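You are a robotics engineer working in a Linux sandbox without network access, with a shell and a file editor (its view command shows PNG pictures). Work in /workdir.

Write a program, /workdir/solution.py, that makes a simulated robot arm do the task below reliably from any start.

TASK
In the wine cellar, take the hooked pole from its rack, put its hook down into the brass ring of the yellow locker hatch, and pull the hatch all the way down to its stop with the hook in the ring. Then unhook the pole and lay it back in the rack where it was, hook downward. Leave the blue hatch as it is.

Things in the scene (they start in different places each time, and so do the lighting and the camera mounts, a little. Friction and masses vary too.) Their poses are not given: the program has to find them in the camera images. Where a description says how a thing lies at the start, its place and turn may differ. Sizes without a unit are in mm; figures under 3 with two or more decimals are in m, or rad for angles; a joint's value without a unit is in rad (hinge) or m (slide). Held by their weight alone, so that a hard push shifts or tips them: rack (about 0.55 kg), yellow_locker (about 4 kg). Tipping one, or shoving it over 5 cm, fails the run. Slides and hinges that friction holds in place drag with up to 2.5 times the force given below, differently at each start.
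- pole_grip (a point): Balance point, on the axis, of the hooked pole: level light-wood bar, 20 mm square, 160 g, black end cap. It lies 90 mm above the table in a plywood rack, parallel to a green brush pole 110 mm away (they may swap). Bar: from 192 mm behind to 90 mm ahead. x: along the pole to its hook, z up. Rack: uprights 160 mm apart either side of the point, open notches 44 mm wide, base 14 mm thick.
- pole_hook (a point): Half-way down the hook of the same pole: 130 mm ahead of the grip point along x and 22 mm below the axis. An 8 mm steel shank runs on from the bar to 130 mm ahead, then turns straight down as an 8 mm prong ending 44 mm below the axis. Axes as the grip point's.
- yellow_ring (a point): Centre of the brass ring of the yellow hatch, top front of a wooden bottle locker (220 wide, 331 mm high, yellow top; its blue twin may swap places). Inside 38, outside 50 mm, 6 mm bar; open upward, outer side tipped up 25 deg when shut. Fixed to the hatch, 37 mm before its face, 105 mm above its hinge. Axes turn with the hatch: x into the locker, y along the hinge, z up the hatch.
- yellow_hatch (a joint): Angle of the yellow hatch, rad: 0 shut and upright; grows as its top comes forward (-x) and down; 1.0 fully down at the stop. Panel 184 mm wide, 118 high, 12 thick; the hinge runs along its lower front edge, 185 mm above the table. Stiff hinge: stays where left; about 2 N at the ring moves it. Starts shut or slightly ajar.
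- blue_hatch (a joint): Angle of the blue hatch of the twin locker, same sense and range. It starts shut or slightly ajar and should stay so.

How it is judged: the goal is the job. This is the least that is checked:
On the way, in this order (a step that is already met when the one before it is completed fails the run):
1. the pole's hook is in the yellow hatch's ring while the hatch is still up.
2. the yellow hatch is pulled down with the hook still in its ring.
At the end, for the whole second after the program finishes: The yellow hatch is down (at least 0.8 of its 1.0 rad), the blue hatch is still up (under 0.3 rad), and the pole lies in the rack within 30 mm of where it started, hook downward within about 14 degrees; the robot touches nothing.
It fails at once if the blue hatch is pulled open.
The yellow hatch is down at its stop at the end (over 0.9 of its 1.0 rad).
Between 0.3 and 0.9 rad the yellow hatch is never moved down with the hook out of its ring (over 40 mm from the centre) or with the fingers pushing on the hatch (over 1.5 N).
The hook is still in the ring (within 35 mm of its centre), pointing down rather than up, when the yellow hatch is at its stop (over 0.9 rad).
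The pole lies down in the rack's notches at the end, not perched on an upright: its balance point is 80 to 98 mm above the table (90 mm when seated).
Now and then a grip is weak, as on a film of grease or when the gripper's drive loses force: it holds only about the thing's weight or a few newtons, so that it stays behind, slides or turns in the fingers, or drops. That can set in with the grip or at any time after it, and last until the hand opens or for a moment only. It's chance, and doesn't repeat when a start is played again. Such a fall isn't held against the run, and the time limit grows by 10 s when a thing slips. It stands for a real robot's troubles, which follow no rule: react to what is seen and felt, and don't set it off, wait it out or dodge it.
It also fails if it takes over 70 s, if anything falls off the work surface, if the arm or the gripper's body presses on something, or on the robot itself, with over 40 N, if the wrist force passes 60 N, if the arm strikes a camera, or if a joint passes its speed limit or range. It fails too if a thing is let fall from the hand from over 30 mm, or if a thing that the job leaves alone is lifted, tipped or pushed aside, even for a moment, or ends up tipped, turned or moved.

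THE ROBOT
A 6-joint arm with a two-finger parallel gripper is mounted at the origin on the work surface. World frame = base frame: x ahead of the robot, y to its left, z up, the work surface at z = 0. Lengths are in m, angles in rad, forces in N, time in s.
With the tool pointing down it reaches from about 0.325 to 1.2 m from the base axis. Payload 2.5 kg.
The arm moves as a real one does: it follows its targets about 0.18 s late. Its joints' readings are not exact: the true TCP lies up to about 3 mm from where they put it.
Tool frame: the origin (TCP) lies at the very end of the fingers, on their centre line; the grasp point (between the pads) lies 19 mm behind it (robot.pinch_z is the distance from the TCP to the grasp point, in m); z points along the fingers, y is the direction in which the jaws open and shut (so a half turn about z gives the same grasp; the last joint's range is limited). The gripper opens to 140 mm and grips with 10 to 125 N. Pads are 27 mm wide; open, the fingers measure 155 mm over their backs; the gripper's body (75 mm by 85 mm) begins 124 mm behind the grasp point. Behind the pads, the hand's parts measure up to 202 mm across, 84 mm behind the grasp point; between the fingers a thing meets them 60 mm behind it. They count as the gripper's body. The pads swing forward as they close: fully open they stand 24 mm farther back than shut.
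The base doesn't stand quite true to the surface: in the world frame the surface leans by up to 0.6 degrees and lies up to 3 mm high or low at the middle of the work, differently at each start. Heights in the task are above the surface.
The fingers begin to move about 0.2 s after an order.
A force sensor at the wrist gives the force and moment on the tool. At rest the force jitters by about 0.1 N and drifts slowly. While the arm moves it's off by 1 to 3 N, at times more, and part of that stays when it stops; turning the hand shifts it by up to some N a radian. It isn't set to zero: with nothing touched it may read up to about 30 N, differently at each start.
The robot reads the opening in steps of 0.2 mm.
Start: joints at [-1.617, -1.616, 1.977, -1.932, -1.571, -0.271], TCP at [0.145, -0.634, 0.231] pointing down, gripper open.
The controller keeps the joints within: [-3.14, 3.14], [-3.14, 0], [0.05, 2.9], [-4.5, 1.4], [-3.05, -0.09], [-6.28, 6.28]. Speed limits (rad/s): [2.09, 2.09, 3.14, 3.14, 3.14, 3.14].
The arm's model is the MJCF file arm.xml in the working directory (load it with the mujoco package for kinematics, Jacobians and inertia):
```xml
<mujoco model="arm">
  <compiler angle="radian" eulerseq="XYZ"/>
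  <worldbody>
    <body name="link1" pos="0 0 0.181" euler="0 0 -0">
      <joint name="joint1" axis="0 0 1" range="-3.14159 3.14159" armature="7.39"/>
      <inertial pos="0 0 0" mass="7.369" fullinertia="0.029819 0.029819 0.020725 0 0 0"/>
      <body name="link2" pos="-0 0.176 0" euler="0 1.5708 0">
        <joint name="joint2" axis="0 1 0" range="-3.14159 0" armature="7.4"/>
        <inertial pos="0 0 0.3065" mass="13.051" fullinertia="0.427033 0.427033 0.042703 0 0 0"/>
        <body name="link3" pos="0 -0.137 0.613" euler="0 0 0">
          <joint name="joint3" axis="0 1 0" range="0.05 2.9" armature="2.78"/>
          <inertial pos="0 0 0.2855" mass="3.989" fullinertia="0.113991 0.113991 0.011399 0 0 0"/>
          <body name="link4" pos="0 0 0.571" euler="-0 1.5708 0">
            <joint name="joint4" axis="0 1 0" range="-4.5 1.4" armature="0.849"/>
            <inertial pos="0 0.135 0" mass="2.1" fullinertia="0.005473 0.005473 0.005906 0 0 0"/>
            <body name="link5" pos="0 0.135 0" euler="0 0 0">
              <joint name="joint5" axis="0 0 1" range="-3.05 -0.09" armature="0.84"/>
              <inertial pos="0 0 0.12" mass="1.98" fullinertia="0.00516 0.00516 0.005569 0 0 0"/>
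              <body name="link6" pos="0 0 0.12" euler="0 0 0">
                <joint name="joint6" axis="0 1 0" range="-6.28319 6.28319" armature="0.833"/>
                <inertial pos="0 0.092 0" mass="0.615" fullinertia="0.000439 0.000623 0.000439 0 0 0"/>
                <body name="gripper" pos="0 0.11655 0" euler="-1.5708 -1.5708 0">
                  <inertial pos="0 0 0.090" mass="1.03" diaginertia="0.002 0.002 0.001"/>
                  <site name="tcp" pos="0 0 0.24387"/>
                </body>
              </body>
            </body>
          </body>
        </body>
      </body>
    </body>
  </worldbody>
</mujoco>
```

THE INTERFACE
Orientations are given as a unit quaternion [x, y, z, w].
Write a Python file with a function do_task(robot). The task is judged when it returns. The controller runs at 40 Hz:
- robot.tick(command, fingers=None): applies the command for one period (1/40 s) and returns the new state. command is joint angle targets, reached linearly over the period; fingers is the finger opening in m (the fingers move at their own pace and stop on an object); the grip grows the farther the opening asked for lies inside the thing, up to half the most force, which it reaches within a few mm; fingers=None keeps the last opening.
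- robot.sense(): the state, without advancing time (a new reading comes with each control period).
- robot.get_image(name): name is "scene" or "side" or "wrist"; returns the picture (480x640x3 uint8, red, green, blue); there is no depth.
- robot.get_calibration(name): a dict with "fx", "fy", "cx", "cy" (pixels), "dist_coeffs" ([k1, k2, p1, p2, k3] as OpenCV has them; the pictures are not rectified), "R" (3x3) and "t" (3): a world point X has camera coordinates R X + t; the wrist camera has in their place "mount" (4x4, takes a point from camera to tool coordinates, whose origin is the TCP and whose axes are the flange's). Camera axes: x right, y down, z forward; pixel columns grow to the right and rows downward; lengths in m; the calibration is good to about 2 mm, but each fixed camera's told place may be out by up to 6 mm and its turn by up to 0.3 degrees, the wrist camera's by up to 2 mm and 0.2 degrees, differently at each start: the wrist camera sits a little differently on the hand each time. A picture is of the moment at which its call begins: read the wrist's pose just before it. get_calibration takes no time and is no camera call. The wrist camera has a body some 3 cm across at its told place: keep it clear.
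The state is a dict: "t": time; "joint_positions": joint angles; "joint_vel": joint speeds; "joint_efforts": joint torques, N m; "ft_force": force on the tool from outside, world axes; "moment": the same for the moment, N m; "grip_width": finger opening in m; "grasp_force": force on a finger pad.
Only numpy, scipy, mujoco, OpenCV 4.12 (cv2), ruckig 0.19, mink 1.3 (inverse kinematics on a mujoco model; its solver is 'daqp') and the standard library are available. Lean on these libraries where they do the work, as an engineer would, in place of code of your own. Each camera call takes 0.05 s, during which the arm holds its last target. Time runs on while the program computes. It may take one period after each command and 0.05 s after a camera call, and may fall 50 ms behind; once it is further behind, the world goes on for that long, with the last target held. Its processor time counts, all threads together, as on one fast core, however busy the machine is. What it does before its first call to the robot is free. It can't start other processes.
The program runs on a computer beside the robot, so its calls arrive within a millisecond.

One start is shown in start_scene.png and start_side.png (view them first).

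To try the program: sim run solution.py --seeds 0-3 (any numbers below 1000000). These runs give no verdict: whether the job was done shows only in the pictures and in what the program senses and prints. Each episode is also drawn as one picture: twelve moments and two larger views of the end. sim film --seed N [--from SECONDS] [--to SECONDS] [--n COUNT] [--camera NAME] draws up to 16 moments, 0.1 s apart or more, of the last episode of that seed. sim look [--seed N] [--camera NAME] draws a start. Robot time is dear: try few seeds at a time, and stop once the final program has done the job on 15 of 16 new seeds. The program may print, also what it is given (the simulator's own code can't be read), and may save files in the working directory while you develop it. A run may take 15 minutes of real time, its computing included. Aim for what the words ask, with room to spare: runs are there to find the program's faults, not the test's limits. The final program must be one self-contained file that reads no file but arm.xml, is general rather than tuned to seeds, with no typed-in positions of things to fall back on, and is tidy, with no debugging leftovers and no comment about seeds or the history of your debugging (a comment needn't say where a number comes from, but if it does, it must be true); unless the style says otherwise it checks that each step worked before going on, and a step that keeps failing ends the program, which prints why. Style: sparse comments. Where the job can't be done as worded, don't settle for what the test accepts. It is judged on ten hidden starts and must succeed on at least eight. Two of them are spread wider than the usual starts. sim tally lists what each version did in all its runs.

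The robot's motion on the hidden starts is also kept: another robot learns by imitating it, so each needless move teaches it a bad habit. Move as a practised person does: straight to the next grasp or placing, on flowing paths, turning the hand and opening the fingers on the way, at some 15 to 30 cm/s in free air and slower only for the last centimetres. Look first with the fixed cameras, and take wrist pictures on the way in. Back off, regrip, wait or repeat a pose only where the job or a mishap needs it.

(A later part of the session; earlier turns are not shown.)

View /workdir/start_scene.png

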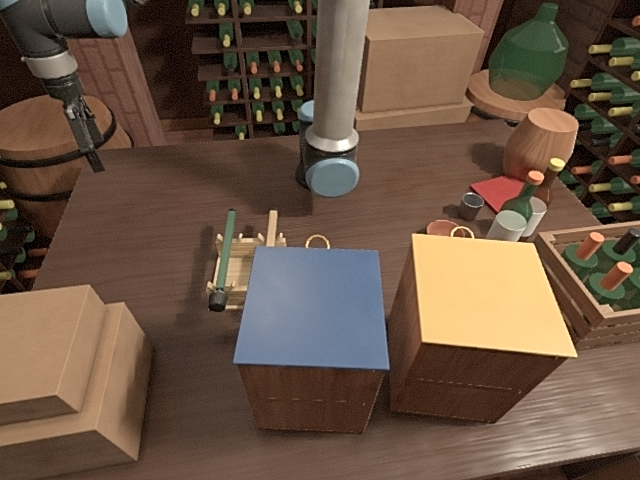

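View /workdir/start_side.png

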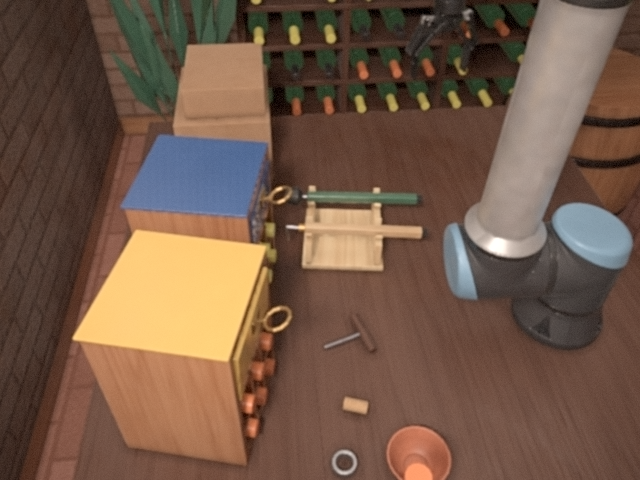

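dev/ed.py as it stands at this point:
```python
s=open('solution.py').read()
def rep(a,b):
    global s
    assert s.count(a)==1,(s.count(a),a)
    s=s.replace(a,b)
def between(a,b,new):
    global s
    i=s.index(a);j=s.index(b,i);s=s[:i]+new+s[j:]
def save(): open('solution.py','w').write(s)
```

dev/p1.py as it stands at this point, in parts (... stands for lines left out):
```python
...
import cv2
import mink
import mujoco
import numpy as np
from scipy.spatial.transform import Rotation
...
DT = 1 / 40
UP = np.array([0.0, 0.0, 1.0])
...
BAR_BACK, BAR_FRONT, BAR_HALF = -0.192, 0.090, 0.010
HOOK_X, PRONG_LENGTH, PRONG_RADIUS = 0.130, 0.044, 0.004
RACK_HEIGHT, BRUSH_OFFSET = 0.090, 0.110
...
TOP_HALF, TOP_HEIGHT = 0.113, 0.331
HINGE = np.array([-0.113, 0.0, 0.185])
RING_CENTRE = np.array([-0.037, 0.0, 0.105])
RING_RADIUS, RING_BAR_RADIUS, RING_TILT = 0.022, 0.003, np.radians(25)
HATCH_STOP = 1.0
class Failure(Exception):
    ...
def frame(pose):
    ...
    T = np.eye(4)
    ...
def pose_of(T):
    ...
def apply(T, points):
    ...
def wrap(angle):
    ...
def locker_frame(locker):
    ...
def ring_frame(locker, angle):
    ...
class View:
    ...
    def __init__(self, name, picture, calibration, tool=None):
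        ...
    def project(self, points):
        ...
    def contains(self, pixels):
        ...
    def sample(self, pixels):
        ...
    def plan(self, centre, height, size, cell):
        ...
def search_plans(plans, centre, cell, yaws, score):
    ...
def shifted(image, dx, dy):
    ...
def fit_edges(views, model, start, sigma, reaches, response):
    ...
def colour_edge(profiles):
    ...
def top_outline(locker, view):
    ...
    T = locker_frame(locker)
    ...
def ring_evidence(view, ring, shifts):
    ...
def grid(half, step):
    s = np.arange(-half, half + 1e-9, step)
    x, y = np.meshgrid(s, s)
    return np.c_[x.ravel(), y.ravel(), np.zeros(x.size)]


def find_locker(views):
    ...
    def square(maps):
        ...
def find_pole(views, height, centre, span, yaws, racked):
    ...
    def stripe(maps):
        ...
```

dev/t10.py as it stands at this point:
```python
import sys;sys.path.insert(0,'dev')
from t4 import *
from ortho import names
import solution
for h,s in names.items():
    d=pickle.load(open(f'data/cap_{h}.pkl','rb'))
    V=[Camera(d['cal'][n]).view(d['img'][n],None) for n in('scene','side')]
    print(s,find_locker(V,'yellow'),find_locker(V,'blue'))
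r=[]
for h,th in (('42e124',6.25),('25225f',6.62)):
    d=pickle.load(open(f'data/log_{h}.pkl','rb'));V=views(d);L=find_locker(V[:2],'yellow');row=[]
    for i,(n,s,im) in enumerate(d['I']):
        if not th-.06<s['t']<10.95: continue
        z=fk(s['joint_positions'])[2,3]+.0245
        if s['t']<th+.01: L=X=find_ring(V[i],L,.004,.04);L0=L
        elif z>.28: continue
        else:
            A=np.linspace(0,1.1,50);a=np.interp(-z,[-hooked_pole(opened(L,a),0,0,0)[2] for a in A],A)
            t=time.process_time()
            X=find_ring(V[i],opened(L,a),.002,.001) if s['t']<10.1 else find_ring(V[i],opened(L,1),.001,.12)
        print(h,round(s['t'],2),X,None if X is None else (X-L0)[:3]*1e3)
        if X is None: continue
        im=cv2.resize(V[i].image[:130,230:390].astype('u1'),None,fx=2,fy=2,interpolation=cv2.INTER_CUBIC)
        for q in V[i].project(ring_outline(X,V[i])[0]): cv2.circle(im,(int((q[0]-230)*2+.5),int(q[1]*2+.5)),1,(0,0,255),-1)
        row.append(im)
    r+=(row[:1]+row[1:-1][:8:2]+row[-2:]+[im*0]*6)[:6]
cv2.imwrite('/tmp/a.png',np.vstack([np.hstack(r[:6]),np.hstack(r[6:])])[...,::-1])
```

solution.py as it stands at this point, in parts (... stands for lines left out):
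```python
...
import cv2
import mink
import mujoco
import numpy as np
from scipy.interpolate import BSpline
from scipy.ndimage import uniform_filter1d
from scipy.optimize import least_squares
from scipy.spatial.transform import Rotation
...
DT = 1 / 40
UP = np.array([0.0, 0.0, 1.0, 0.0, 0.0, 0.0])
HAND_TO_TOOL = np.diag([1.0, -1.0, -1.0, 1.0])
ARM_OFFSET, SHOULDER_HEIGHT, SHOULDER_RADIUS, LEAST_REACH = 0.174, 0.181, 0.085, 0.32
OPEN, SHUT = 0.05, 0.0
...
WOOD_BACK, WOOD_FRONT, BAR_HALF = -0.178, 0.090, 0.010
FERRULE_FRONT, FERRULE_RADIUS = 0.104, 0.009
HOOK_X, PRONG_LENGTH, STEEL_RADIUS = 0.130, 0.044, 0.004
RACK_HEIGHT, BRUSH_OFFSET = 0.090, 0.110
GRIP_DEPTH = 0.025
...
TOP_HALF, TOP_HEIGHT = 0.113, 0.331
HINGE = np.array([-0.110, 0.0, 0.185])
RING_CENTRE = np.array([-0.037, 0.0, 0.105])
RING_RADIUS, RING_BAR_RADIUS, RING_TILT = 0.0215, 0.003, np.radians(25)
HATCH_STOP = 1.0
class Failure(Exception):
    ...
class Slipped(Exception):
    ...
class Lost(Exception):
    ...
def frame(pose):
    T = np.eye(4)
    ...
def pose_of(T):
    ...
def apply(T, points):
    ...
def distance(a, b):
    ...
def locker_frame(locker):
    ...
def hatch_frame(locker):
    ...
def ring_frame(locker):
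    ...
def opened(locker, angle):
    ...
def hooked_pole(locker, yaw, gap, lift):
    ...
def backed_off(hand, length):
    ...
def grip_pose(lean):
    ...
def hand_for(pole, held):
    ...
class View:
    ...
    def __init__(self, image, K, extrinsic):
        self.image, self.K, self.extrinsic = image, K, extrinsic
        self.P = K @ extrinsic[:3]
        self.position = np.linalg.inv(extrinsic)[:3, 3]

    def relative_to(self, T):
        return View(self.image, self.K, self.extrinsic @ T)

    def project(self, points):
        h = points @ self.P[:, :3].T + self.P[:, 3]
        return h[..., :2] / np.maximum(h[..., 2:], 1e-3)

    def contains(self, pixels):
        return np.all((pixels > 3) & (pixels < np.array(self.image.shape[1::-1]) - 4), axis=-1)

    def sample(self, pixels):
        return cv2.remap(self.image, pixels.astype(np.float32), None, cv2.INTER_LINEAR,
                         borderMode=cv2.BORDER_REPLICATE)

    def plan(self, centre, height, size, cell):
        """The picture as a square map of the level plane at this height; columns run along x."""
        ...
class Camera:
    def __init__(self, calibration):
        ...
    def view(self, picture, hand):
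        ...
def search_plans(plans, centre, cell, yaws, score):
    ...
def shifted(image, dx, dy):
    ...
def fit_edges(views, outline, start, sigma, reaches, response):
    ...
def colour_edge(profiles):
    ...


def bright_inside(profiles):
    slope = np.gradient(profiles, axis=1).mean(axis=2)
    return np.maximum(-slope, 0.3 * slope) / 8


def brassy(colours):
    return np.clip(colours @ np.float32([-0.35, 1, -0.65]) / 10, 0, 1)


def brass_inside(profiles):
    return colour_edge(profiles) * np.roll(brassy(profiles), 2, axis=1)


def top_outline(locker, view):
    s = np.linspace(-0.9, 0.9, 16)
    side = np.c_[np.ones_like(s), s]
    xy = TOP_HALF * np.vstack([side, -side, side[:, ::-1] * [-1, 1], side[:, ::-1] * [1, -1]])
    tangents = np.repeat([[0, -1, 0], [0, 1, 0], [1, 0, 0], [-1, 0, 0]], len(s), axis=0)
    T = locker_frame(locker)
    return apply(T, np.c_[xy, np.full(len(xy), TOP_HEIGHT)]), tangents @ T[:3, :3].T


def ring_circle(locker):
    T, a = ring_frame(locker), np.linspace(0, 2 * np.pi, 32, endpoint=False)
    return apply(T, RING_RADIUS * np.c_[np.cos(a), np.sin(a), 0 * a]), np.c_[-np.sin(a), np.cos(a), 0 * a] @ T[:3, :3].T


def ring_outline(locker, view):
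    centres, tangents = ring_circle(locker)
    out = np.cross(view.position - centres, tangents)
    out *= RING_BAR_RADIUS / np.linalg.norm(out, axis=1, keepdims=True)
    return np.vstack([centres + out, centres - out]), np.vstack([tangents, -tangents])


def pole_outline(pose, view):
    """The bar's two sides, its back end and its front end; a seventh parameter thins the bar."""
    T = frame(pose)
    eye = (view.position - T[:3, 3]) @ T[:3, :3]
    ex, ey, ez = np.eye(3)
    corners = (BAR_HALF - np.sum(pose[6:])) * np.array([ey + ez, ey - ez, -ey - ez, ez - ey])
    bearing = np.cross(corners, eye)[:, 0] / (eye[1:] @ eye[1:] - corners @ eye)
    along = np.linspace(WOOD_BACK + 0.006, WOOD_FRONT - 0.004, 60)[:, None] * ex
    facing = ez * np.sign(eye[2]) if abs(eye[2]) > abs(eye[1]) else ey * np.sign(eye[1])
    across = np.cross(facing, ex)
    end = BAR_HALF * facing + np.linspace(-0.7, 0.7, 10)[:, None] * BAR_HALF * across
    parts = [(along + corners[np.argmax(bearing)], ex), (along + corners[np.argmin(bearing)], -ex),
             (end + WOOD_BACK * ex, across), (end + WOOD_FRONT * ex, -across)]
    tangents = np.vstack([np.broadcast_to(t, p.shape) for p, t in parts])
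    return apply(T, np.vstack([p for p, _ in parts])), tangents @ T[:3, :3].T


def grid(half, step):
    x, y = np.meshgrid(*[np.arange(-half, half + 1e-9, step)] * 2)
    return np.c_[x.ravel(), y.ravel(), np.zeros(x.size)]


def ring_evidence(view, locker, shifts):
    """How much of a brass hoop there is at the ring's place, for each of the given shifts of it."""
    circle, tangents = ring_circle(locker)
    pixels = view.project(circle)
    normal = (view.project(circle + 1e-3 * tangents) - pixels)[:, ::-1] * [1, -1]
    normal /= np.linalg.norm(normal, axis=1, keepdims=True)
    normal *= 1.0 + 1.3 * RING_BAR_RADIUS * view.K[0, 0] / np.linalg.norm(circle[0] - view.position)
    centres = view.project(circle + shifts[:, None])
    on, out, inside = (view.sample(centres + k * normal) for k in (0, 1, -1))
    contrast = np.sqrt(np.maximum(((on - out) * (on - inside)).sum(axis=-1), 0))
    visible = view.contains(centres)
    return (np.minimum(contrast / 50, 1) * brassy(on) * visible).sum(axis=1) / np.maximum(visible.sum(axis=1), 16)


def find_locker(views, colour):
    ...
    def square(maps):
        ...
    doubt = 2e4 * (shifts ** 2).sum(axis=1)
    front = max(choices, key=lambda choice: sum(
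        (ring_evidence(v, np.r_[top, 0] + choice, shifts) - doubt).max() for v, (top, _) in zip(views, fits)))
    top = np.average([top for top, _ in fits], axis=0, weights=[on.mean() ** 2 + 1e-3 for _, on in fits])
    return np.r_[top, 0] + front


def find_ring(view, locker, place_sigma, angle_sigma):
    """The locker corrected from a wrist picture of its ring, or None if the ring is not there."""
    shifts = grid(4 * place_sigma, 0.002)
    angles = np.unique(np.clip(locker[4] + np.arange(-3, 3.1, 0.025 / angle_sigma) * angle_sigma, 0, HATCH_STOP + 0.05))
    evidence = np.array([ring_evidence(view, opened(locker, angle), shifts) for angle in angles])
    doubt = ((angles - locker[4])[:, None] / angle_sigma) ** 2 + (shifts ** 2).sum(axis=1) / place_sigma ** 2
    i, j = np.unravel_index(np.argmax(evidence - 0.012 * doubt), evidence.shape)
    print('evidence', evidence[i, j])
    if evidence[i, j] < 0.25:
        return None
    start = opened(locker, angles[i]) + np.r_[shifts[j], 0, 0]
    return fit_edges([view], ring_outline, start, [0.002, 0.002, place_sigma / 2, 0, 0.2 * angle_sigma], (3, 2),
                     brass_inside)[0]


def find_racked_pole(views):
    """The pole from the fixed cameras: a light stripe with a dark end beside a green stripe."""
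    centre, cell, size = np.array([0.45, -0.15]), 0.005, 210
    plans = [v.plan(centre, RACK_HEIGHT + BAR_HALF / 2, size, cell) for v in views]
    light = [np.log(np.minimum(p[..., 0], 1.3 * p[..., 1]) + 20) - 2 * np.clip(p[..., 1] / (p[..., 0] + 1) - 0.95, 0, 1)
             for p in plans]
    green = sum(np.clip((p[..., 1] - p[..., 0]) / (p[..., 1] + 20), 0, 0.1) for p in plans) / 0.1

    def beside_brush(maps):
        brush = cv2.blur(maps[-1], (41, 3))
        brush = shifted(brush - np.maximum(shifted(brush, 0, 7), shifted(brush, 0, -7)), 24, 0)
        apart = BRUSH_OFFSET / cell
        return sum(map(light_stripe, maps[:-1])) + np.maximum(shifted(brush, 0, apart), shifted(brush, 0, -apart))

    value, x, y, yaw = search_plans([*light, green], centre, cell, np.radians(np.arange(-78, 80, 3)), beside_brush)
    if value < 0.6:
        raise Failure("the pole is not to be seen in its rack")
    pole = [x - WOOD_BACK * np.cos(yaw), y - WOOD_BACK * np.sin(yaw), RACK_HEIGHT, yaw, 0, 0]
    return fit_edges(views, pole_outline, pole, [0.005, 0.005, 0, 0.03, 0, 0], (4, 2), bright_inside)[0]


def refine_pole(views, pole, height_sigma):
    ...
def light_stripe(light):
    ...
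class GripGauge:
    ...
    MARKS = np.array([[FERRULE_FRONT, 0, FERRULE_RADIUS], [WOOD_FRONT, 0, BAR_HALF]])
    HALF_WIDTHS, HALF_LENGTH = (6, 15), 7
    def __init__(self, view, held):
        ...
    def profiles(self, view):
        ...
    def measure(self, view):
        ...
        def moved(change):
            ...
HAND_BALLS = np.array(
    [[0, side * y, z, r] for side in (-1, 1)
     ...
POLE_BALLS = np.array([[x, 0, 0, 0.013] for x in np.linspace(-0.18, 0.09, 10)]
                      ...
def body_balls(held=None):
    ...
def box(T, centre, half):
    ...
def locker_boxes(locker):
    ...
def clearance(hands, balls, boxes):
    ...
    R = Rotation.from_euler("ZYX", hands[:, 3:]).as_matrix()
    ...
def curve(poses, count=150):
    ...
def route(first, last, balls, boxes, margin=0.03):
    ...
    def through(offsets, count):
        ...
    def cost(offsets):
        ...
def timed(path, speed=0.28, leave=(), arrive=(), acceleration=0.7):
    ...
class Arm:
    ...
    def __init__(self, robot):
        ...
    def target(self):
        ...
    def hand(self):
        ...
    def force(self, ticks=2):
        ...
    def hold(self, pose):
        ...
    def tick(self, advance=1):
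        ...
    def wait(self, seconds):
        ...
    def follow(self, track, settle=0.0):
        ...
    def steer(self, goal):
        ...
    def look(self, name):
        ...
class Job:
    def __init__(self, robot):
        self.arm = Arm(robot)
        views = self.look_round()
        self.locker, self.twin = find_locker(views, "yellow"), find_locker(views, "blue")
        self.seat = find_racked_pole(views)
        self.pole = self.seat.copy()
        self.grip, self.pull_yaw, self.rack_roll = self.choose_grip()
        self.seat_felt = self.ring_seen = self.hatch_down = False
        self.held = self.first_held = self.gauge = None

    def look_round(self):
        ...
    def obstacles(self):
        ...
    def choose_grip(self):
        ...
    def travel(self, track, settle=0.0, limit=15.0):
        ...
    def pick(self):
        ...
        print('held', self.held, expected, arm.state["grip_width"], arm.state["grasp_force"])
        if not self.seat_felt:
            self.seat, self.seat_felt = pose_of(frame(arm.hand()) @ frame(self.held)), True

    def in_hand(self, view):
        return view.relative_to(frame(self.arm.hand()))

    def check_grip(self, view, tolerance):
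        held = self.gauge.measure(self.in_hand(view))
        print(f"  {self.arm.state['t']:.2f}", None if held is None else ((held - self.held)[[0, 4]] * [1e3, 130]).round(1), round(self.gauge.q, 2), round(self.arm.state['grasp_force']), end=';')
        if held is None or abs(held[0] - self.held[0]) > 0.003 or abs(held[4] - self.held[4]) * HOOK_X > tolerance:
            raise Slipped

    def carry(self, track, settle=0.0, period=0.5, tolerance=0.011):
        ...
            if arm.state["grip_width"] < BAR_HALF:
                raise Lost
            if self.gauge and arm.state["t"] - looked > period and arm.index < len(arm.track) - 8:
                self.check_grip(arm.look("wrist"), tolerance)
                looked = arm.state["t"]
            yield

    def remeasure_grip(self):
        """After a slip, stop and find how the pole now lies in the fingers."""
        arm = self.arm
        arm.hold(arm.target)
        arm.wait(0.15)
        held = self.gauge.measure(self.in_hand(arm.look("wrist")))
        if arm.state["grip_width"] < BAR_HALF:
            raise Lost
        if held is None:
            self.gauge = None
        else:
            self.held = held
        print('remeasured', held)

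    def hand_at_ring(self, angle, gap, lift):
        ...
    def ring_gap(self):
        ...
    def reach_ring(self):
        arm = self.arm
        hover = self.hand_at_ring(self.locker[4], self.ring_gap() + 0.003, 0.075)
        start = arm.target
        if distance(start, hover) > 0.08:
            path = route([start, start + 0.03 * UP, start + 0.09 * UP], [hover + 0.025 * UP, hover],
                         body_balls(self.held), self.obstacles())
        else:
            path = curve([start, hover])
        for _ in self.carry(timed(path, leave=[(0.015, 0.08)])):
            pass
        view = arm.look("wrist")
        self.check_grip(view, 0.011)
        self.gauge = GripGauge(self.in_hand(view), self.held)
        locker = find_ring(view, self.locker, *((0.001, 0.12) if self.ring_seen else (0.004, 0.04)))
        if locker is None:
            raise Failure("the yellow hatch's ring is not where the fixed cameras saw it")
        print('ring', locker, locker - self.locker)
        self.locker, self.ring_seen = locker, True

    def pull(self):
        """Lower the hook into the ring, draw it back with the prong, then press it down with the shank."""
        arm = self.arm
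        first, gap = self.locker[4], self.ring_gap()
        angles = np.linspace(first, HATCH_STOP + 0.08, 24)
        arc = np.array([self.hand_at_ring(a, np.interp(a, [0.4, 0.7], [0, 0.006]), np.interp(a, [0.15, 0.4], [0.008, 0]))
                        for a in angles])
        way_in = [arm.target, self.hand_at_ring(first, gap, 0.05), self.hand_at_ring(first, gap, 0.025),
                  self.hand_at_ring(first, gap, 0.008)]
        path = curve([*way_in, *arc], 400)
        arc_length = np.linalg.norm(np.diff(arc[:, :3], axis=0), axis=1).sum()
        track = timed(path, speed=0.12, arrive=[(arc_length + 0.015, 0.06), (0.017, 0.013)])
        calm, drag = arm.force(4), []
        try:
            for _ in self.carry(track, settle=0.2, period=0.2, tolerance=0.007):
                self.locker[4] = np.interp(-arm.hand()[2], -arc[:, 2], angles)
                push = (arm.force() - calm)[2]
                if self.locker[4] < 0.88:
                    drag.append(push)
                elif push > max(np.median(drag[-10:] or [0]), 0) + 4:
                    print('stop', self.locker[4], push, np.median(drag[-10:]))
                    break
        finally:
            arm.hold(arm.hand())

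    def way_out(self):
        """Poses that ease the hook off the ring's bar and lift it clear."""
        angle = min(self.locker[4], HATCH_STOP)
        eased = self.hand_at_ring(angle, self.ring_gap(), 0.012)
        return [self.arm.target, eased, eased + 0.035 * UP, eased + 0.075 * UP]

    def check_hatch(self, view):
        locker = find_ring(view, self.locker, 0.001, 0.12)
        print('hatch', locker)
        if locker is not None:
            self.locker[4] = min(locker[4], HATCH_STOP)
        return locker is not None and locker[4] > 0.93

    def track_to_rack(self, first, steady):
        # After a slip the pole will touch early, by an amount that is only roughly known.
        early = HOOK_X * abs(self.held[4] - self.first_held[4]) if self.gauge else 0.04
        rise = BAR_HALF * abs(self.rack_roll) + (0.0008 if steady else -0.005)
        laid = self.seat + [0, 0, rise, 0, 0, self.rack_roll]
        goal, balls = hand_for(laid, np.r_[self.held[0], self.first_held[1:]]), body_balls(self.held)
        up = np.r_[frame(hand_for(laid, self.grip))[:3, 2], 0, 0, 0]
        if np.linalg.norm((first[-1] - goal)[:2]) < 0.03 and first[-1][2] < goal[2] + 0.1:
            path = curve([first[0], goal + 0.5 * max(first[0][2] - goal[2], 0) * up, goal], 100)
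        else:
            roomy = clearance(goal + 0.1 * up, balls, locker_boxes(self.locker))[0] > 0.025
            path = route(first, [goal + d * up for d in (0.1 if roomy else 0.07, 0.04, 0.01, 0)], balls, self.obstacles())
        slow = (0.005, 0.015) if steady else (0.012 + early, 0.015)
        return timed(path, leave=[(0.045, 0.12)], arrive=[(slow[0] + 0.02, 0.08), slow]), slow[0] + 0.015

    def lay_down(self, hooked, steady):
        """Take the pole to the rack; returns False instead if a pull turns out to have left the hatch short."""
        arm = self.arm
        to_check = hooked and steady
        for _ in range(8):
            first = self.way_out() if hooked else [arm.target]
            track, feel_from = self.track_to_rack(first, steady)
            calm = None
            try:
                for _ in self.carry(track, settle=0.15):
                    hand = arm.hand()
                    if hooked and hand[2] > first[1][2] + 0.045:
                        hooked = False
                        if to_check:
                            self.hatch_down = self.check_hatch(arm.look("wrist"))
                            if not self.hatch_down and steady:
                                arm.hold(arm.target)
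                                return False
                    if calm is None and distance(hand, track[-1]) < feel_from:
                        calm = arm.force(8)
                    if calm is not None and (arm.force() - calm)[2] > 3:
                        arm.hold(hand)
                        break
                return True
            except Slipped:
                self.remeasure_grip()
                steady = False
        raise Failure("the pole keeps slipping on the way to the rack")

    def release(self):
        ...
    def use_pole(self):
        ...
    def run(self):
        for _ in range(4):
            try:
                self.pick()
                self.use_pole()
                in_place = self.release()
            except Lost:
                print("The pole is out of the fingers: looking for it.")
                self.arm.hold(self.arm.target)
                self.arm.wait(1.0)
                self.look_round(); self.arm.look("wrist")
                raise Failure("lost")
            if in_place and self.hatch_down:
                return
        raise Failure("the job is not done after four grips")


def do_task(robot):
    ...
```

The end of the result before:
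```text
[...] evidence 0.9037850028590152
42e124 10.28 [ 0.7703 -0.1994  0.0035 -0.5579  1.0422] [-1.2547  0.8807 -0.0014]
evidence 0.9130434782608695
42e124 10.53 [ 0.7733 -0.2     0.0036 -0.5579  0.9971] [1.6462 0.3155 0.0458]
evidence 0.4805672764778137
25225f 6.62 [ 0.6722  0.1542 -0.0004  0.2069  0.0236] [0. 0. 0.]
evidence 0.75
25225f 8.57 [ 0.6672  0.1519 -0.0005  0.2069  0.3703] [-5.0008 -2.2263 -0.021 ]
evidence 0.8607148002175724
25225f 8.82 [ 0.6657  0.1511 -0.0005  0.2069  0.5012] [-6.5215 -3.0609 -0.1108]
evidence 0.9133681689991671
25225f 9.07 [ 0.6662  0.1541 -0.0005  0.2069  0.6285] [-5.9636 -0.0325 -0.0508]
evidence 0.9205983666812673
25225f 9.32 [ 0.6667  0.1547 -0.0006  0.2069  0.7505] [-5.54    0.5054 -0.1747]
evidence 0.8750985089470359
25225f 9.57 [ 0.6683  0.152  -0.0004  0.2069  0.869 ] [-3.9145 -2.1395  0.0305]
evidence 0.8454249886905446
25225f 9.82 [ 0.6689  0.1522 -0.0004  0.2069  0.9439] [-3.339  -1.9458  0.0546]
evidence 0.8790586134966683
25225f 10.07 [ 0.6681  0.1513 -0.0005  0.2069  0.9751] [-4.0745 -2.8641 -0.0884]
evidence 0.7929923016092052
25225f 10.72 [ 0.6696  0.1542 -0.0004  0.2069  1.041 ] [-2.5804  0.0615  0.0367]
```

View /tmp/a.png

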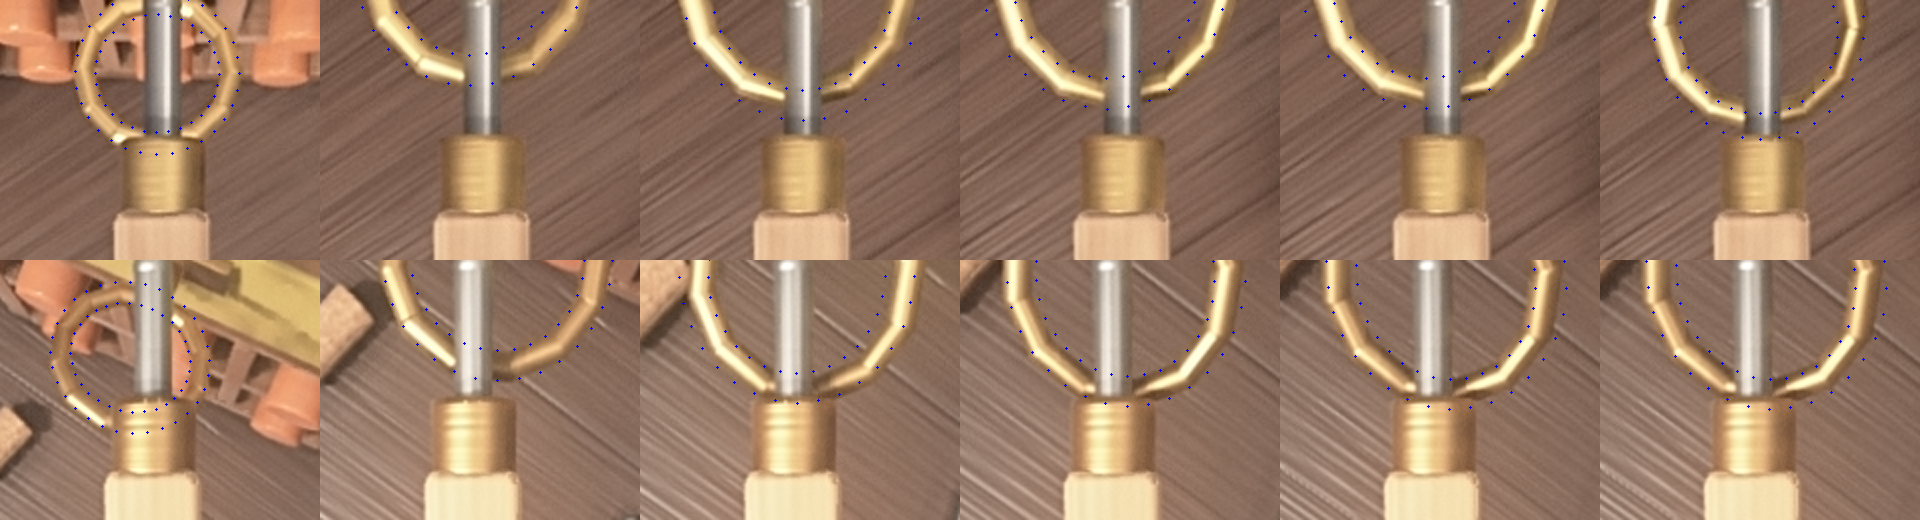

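```bash
cd /workdir; python - <<'E'
import sys;sys.path.insert(0,'dev')
from ed import *
rep("""        self.position = np.linalg.inv(extrinsic)[:3, 3]
""","""        self.position = np.linalg.inv(extrinsic)[:3, 3]
        self.visible = np.zeros(image.shape[:2], np.uint8)
        self.visible[3:-3, 3:-3] = 1
""")
between("    def contains","    def sample",'''    def hide_behind(self, pole):
        """Mark what the held pole covers as not visible."""
        for back, front, half in ((0, FERRULE_FRONT, BAR_HALF), (FERRULE_FRONT, HOOK_X + STEEL_RADIUS, STEEL_RADIUS)):
            corners = [[x, y * (half + 0.001), half] for x, y in ((back, 1), (front + 0.002, 1), (front + 0.002, -1), (back, -1))]
            cv2.fillConvexPoly(self.visible, np.round(self.project(apply(pole, corners))).astype(np.int32), 0)

    def contains(self, pixels):
        return cv2.remap(self.visible, pixels.astype(np.float32).reshape(-1, pixels.shape[-2], 2), None,
                         cv2.INTER_NEAREST).reshape(pixels.shape[:-1])

''')
rep("np.minimum(contrast / 50, 1) * brassy(on)","contrast / (contrast + 25) * brassy(on)")
rep("""(3, 2),
                     brass_inside)""","""(5, 3, 2),
                     brass_inside)""")
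rep("np.maximum(visible.sum(axis=1), 16)","np.maximum(visible.sum(axis=1), 12)")
save()
E
sed -i 's/^        z=fk(s/        V[i].hide_behind(fk(s["joint_positions"])@HAND_TO_TOOL@frame([0,.002,.0245,0,0,0]))\n        z=fk(s/' dev/t10.py; python dev/t10.py
```

View /tmp/a.png

```text
0 [ 0.7721 -0.1988  0.0036 -0.5579  0.135 ] [ 0.7667  0.1542  0.0048 -0.0618  0.135 ]
1 [ 0.6756  0.1522 -0.0002  0.2069  0.03  ] [ 0.8119 -0.1269 -0.0046  0.2397  0.135 ]
2 [ 0.6879 -0.2208 -0.0004 -0.0344  0.12  ] [ 0.7186  0.1377  0.0017 -0.1157  0.105 ]
3 [0.6757 0.3008 0.0024 0.0906 0.03  ] [ 0.719  -0.0246 -0.0006 -0.1591  0.09  ]
7 [0.7897 0.2362 0.0054 0.2184 0.105 ] [ 0.7683 -0.0979  0.0023 -0.2492  0.075 ]
10 [ 0.8076 -0.0476  0.0024  0.0379  0.15  ] [ 0.7647  0.2359  0.0036 -0.1579  0.12  ]
11 [ 0.6562 -0.1716  0.0031  0.1227  0.09  ] [ 0.6936  0.1135 -0.001   0.0431  0.075 ]
evidence 0.798104825227157
42e124 6.25 [ 0.7717 -0.2001  0.0037 -0.5579  0.1419] [0. 0. 0.]
evidence 0.572195291519165
42e124 8.15 [ 0.7713 -0.2003  0.0036 -0.5579  0.4862] [-0.3536 -0.1634 -0.0395]
evidence 0.7218688329060873
42e124 8.4 [ 0.773  -0.2001  0.0037 -0.5579  0.6128] [ 1.3511  0.0509 -0.0025]
evidence 0.7856574058532715
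42e124 8.65 [ 0.7725 -0.1983  0.0036 -0.5579  0.7352] [ 0.8163  1.7566 -0.0385]
evidence 0.824293295542399
42e124 8.9 [ 0.7727 -0.1984  0.0037 -0.5579  0.8533] [1.0262 1.6832 0.0797]
evidence 0.8368171056111654
42e124 9.15 [ 0.7725 -0.1982  0.0037 -0.5579  0.9444] [0.8732 1.9324 0.0827]
evidence 0.8417339324951172
42e124 9.4 [ 0.7725 -0.1982  0.0037 -0.5579  0.9807] [0.8892 1.8816 0.0676]
evidence 0.8483481407165527
42e124 9.65 [ 0.7728 -0.1984  0.0037 -0.5579  1.0058] [1.1061 1.7288 0.0754]
evidence 0.8784231543540955
42e124 10.28 [ 0.7738 -0.1999  0.0037 -0.5579  1.0128] [ 2.1553  0.1965 -0.0083]
evidence 0.8639373779296875
42e124 10.53 [ 0.7698 -0.1995  0.0037 -0.5579  1.007 ] [-1.882   0.5801  0.0388]
evidence 0.4534718195597331
25225f 6.62 [0.6749 0.1545 0.0007 0.2069 0.0575] [0. 0. 0.]
evidence 0.7493604024251302
25225f 8.57 [0.6693 0.1544 0.0007 0.2069 0.3824] [-5.6466 -0.1381  0.0272]
evidence 0.8178752490452358
25225f 8.82 [0.6679 0.1518 0.0008 0.2069 0.5122] [-7.029  -2.649   0.1114]
evidence 0.8103973388671875
25225f 9.07 [0.6666 0.1513 0.0006 0.2069 0.6386] [-8.3414 -3.2118 -0.0927]
evidence 0.8072763170514788
25225f 9.32 [0.6668 0.1514 0.0007 0.2069 0.7602] [-8.0937 -3.0777 -0.0179]
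evidence 0.7965171677725655
25225f 9.57 [0.6674 0.1514 0.0007 0.2069 0.8782] [-7.5054 -3.1373 -0.02  ]
evidence 0.7753365380423409
25225f 9.82 [0.6681 0.1513 0.0006 0.2069 0.953 ] [-6.7635 -3.1617 -0.1104]
evidence 0.7679390907287598
25225f 10.07 [0.6683 0.1514 0.0006 0.2069 0.9842] [-6.5829 -3.1197 -0.1101]
evidence 0.6206616163253784
25225f 10.72 [0.6712 0.1557 0.0007 0.2069 1.0621] [-3.7482  1.1985 -0.0482]
```

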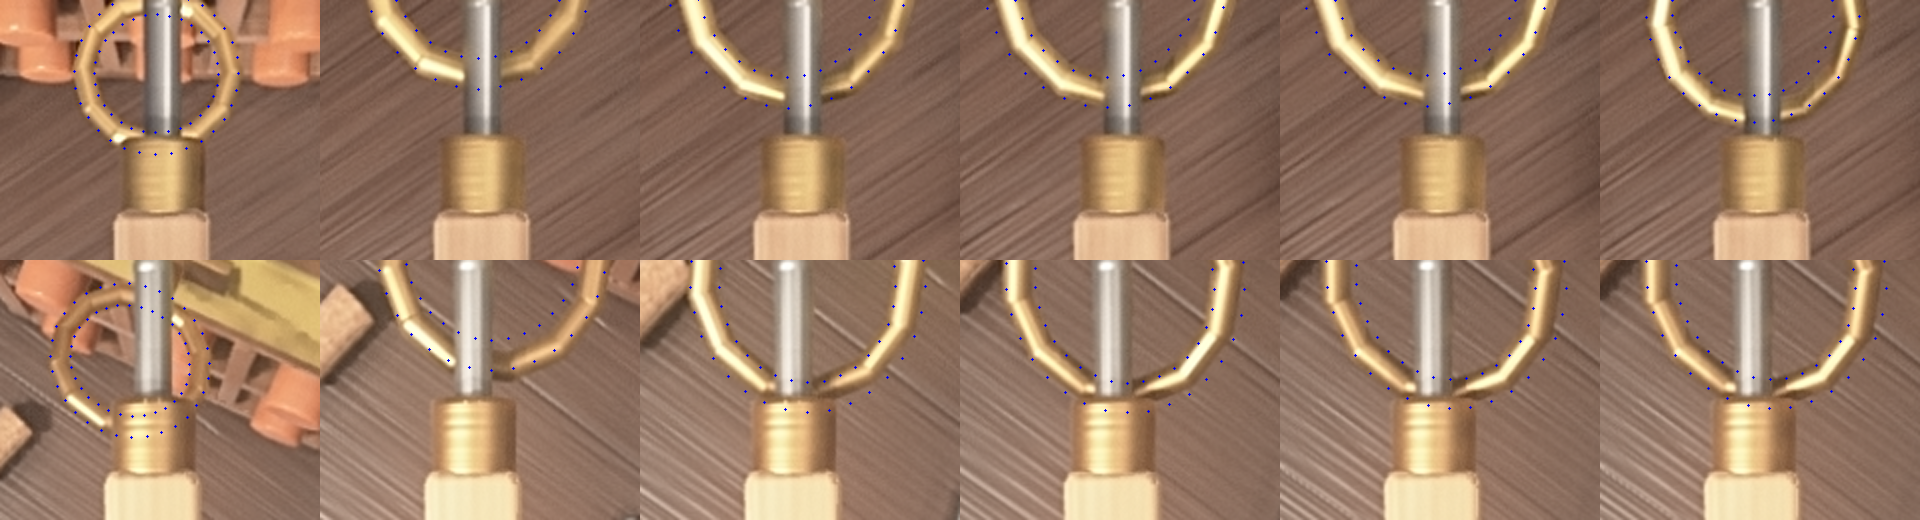

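```bash
cd /workdir; python - <<'E'
import sys;sys.path.insert(0,'dev')
from ed import *
between("def brassy","def top_outline","")
between("def ring_outline","def pole_outline","")
rep("    visible = view.contains(centres)\n","    brassy = np.clip(on @ np.float32([-0.35, 1, -0.65]) / 10, 0, 1)\n    visible = view.contains(centres)\n")
rep("brassy(on)","brassy")
between("def find_ring","def find_racked_pole",'''def find_ring(view, locker, place_sigma, angle_sigma):
    """The locker corrected from a wrist picture of its ring, or None if the ring is not there."""
    def weigh(shifts, angles):
        evidence = np.array([ring_evidence(view, opened(locker, angle), shifts) for angle in angles])
        doubt = ((angles - locker[4])[:, None] / angle_sigma) ** 2 + (shifts ** 2).sum(axis=1) / place_sigma ** 2
        return evidence - 0.008 * doubt

    def around(angle, half, step):
        return np.unique(np.clip(angle + step * np.arange(-(half // step), half // step + 1), 0, HATCH_STOP + 0.06))

    shifts, angles = grid(3.5 * place_sigma, 0.002), around(locker[4], 3 * angle_sigma, 0.04)
    i, j = np.unravel_index(np.argmax(weigh(shifts, angles)), (len(angles), len(shifts)))
    shifts, angles = shifts[j] + grid(0.003, 0.001), around(angles[i], angle_sigma / 2, 0.015)
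    scores = weigh(shifts, angles)
    print('evidence', round(scores.max(), 2), end=' ')
    if scores.max() < 0.25:
        return None
    weights = np.exp((scores - scores.max()) / 0.03)
    weights /= weights.sum()
    return np.r_[locker[:3] + weights.sum(axis=0) @ shifts, locker[3], weights.sum(axis=1) @ angles]


''')
rep("""    s = np.arange(-half, half + 1e-9, step)""" if 0 else "np.arange(-half, half + 1e-9, step)","step * np.arange(-round(half / step), round(half / step) + 1)")
rep("(0.001, 0.12) if self.ring_seen else (0.004, 0.04)","(0.002, 0.08) if self.ring_seen else (0.005, 0.025)")
between("    def check_grip","    def remeasure_grip",'''    def look_past_pole(self):
        view = self.arm.look("wrist")
        view.hide_behind(frame(self.arm.hand()) @ frame(self.held))
        return view

    def check_grip(self, view, tolerance):
        held = self.gauge.measure(self.in_hand(view))
        print(f"  {self.arm.state['t']:.2f}", None if held is None else ((held - self.held)[[0, 4]] * [1e3, 130]).round(1), round(self.gauge.q, 2), round(self.arm.state['grasp_force']), end=';')
        if held is None or abs(held[0] - self.held[0]) > 0.003 or abs(held[4] - self.held[4]) * HOOK_X > tolerance:
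            raise Slipped

    def carry(self, track, settle=0.0, period=0.5, tolerance=0.011):
        """Follow a track with the pole, watching the grip; yields each tick's wrist picture, if it has one."""
        arm = self.arm
        looked = arm.state["t"]
        for _ in self.travel(track, settle):
            view = None
            if arm.state["grip_width"] < BAR_HALF:
                raise Lost
            if self.gauge and arm.state["t"] - looked > period and arm.index < len(arm.track) - 8:
                view, looked = self.look_past_pole(), arm.state["t"]
                self.check_grip(view, tolerance)
            yield view

''')
rep('''        view = arm.look("wrist")
        self.check_grip(view, 0.011)''','''        view = self.look_past_pole()
        self.check_grip(view, 0.011)''')
between("    def pull(self)","    def way_out",'''    def pull(self):
        """Lower the hook into the ring, draw it back with the prong, then press it down with the shank."""
        arm = self.arm
        first, gap = self.locker[4], self.ring_gap()
        angles = np.linspace(first, HATCH_STOP + 0.08, 24)
        arc = np.array([self.hand_at_ring(a, np.interp(a, [0.4, 0.7], [0, 0.005]), np.interp(a, [0.15, 0.4], [0.008, 0]))
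                        for a in angles])
        way_in = [arm.target, *(self.hand_at_ring(first, gap, lift) for lift in (0.05, 0.025, 0.008))]
        arc_length = np.linalg.norm(np.diff(arc[:, :3], axis=0), axis=1).sum()
        track = timed(curve([*way_in, *arc], 400), speed=0.14, arrive=[(arc_length + 0.015, 0.06), (0.017, 0.015)])
        calm, drag, self.stop_felt = arm.force(4), [0], False
        try:
            for view in self.carry(track, settle=0.2, period=0.2, tolerance=0.007):
                angle = self.locker[4] = np.interp(-arm.hand()[2], -arc[:, 2], angles)
                push = (arm.force() - calm)[2]
                if angle < 0.88:
                    drag.append(push)
                elif push > max(np.median(drag[-10:]), 0) + 4:
                    print('stop', angle, push, np.median(drag[-10:]))
                    self.stop_felt = angle > 0.93
                    break
                if view and max(0.35, first + 0.1) < angle < 0.88:
                    self.follow_ring(view)
        finally:
            arm.hold(arm.hand())

    def follow_ring(self, view):
        """Move the rest of the pull toward where the ring is seen to swing."""
        seen = find_ring(view, self.locker, 0.003, 0.001)
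        if seen is not None:
            shift = np.clip(0.6 * (seen - self.locker)[:2], -0.003, 0.003)
            print('shift', shift * 1e3)
            self.locker[:2] += shift
            self.arm.steer(self.arm.track[-1] + np.r_[shift, 0, 0, 0, 0])

''')
between("    def check_hatch","    def track_to_rack",'''    def check_hatch(self, view):
        seen = find_ring(view, opened(self.locker, min(self.locker[4], HATCH_STOP)), 0.002, 0.12)
        print('hatch', seen, self.locker)
        if seen is None:
            return self.stop_felt
        self.locker[4] = min(seen[4], HATCH_STOP)
        return seen[4] > (0.86 if self.stop_felt else 0.96)

''')
rep('self.check_hatch(arm.look("wrist"))','self.check_hatch(self.look_past_pole())')
rep("self.seat_felt = self.ring_seen = self.hatch_down","self.seat_felt = self.ring_seen = self.stop_felt = self.hatch_down")
rep("self.carry(track, settle=0.15)","self.carry(track, settle=0.0 if steady else 0.15)")
rep("""                self.arm.hold(self.arm.target)
                self.arm.wait(1.0)
                self.look_round(); self.arm.look("wrist")
                raise Failure("lost")
""","""                self.arm.hold(self.arm.target)
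                self.arm.wait(1.0)
                self.look_round(); self.arm.look("wrist")
                in_place = self.release()
                if not in_place: raise Failure("lost")
""")
save()
E
python dev/t10.py | tail -21
```

```text
0 [ 0.7721 -0.1988  0.0036 -0.5579  0.135 ] [ 0.7667  0.1542  0.0048 -0.0618  0.135 ]
1 [ 0.6756  0.1522 -0.0002  0.2069  0.03  ] [ 0.8119 -0.1269 -0.0046  0.2397  0.135 ]
2 [ 0.6879 -0.2208 -0.0004 -0.0344  0.12  ] [ 0.7186  0.1377  0.0017 -0.1157  0.105 ]
3 [0.6757 0.3008 0.0024 0.0906 0.03  ] [ 0.719  -0.0246 -0.0006 -0.1591  0.09  ]
7 [0.7897 0.2362 0.0054 0.2184 0.105 ] [ 0.7683 -0.0979  0.0023 -0.2492  0.075 ]
10 [ 0.8076 -0.0476  0.0024  0.0379  0.15  ] [ 0.7647  0.2359  0.0036 -0.1579  0.12  ]
11 [ 0.6562 -0.1716  0.0031  0.1227  0.09  ] [ 0.6936  0.1135 -0.001   0.0431  0.075 ]
evidence 0.81 42e124 6.25 [ 0.7717 -0.2002  0.0036 -0.5579  0.1336] [0. 0. 0.]
Traceback (most recent call last):
  File "/workdir/dev/t10.py", line 25, in <module>
    for q in V[i].project(ring_outline(X,V[i])[0]): cv2.circle(im,(int((q[0]-230)*2+.5),int(q[1]*2+.5)),1,(0,0,255),-1)
                          ^^^^^^^^^^^^
NameError: name 'ring_outline' is not defined. Did you mean: 'top_outline'?
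```

```bash
cd /workdir; sed -i 's/ring_outline(X,V\[i\])/ring_circle(X)/; s/L,.004,.04/L,.005,.025/; s/,.002,.001)/,.003,.001)/; s/,.001,.12)/,.002,.12)/; s/print(h,round/print(round(time.process_time()-t0,3),h,round/; s/^        z=fk/        t0=time.process_time();z=fk/' dev/t10.py; python dev/t10.py | tail -19
```

View /tmp/a.png

```text
evidence 0.81 0.009 42e124 6.25 [ 0.772  -0.2004  0.0036 -0.5579  0.135 ] [0. 0. 0.]
evidence 0.72 0.01 42e124 8.15 [ 0.7711 -0.1999  0.0036 -0.5579  0.4885] [-0.8352  0.5388  0.    ]
evidence 0.73 0.01 42e124 8.4 [ 0.7713 -0.2     0.0036 -0.5579  0.6152] [-0.6422  0.3881  0.    ]
evidence 0.88 0.01 42e124 8.65 [ 0.7708 -0.1993  0.0036 -0.5579  0.7376] [-1.1177  1.131   0.    ]
evidence 0.9 0.011 42e124 8.9 [ 0.7709 -0.1995  0.0036 -0.5579  0.8557] [-1.0095  0.8686  0.    ]
evidence 0.9 0.012 42e124 9.15 [ 0.771  -0.1994  0.0036 -0.5579  0.9468] [-0.9852  0.9519  0.    ]
evidence 0.9 0.012 42e124 9.4 [ 0.771  -0.1994  0.0036 -0.5579  0.9831] [-0.9953  0.9878  0.    ]
evidence 0.9 0.016 42e124 9.65 [ 0.7713 -0.1995  0.0036 -0.5579  1.0082] [-0.6764  0.9097  0.    ]
evidence 0.88 0.028 42e124 10.28 [ 0.7717 -0.1997  0.0036 -0.5579  1.0189] [-0.2354  0.6891  0.    ]
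evidence 0.87 0.033 42e124 10.53 [ 0.7709 -0.199   0.0036 -0.5579  0.978 ] [-1.0869  1.3997  0.    ]
evidence 0.47 0.01 25225f 6.62 [ 0.6752  0.1552 -0.0002  0.2069  0.07  ] [0. 0. 0.]
evidence 0.77 0.017 25225f 8.57 [ 0.6672  0.1528 -0.0002  0.2069  0.3759] [-8.0141 -2.392   0.    ]
evidence 0.77 0.016 25225f 8.82 [ 0.6669  0.1529 -0.0002  0.2069  0.5066] [-8.2799 -2.257   0.    ]
evidence 0.81 0.014 25225f 9.07 [ 0.6667  0.1534 -0.0002  0.2069  0.6336] [-8.549  -1.7493  0.    ]
evidence 0.82 0.014 25225f 9.32 [ 0.6672  0.1535 -0.0002  0.2069  0.7556] [-7.9682 -1.6281  0.    ]
evidence 0.83 0.014 25225f 9.57 [ 0.6673  0.1534 -0.0002  0.2069  0.874 ] [-7.9206 -1.7222  0.    ]
evidence 0.82 0.014 25225f 9.82 [ 0.6673  0.1533 -0.0002  0.2069  0.9488] [-7.913  -1.8333  0.    ]
evidence 0.82 0.013 25225f 10.07 [ 0.6675  0.1535 -0.0002  0.2069  0.9801] [-7.7078 -1.6819  0.    ]
evidence 0.7 0.032 25225f 10.72 [ 0.6682  0.1537 -0.0002  0.2069  0.9906] [-7.0237 -1.4348  0.    ]
```

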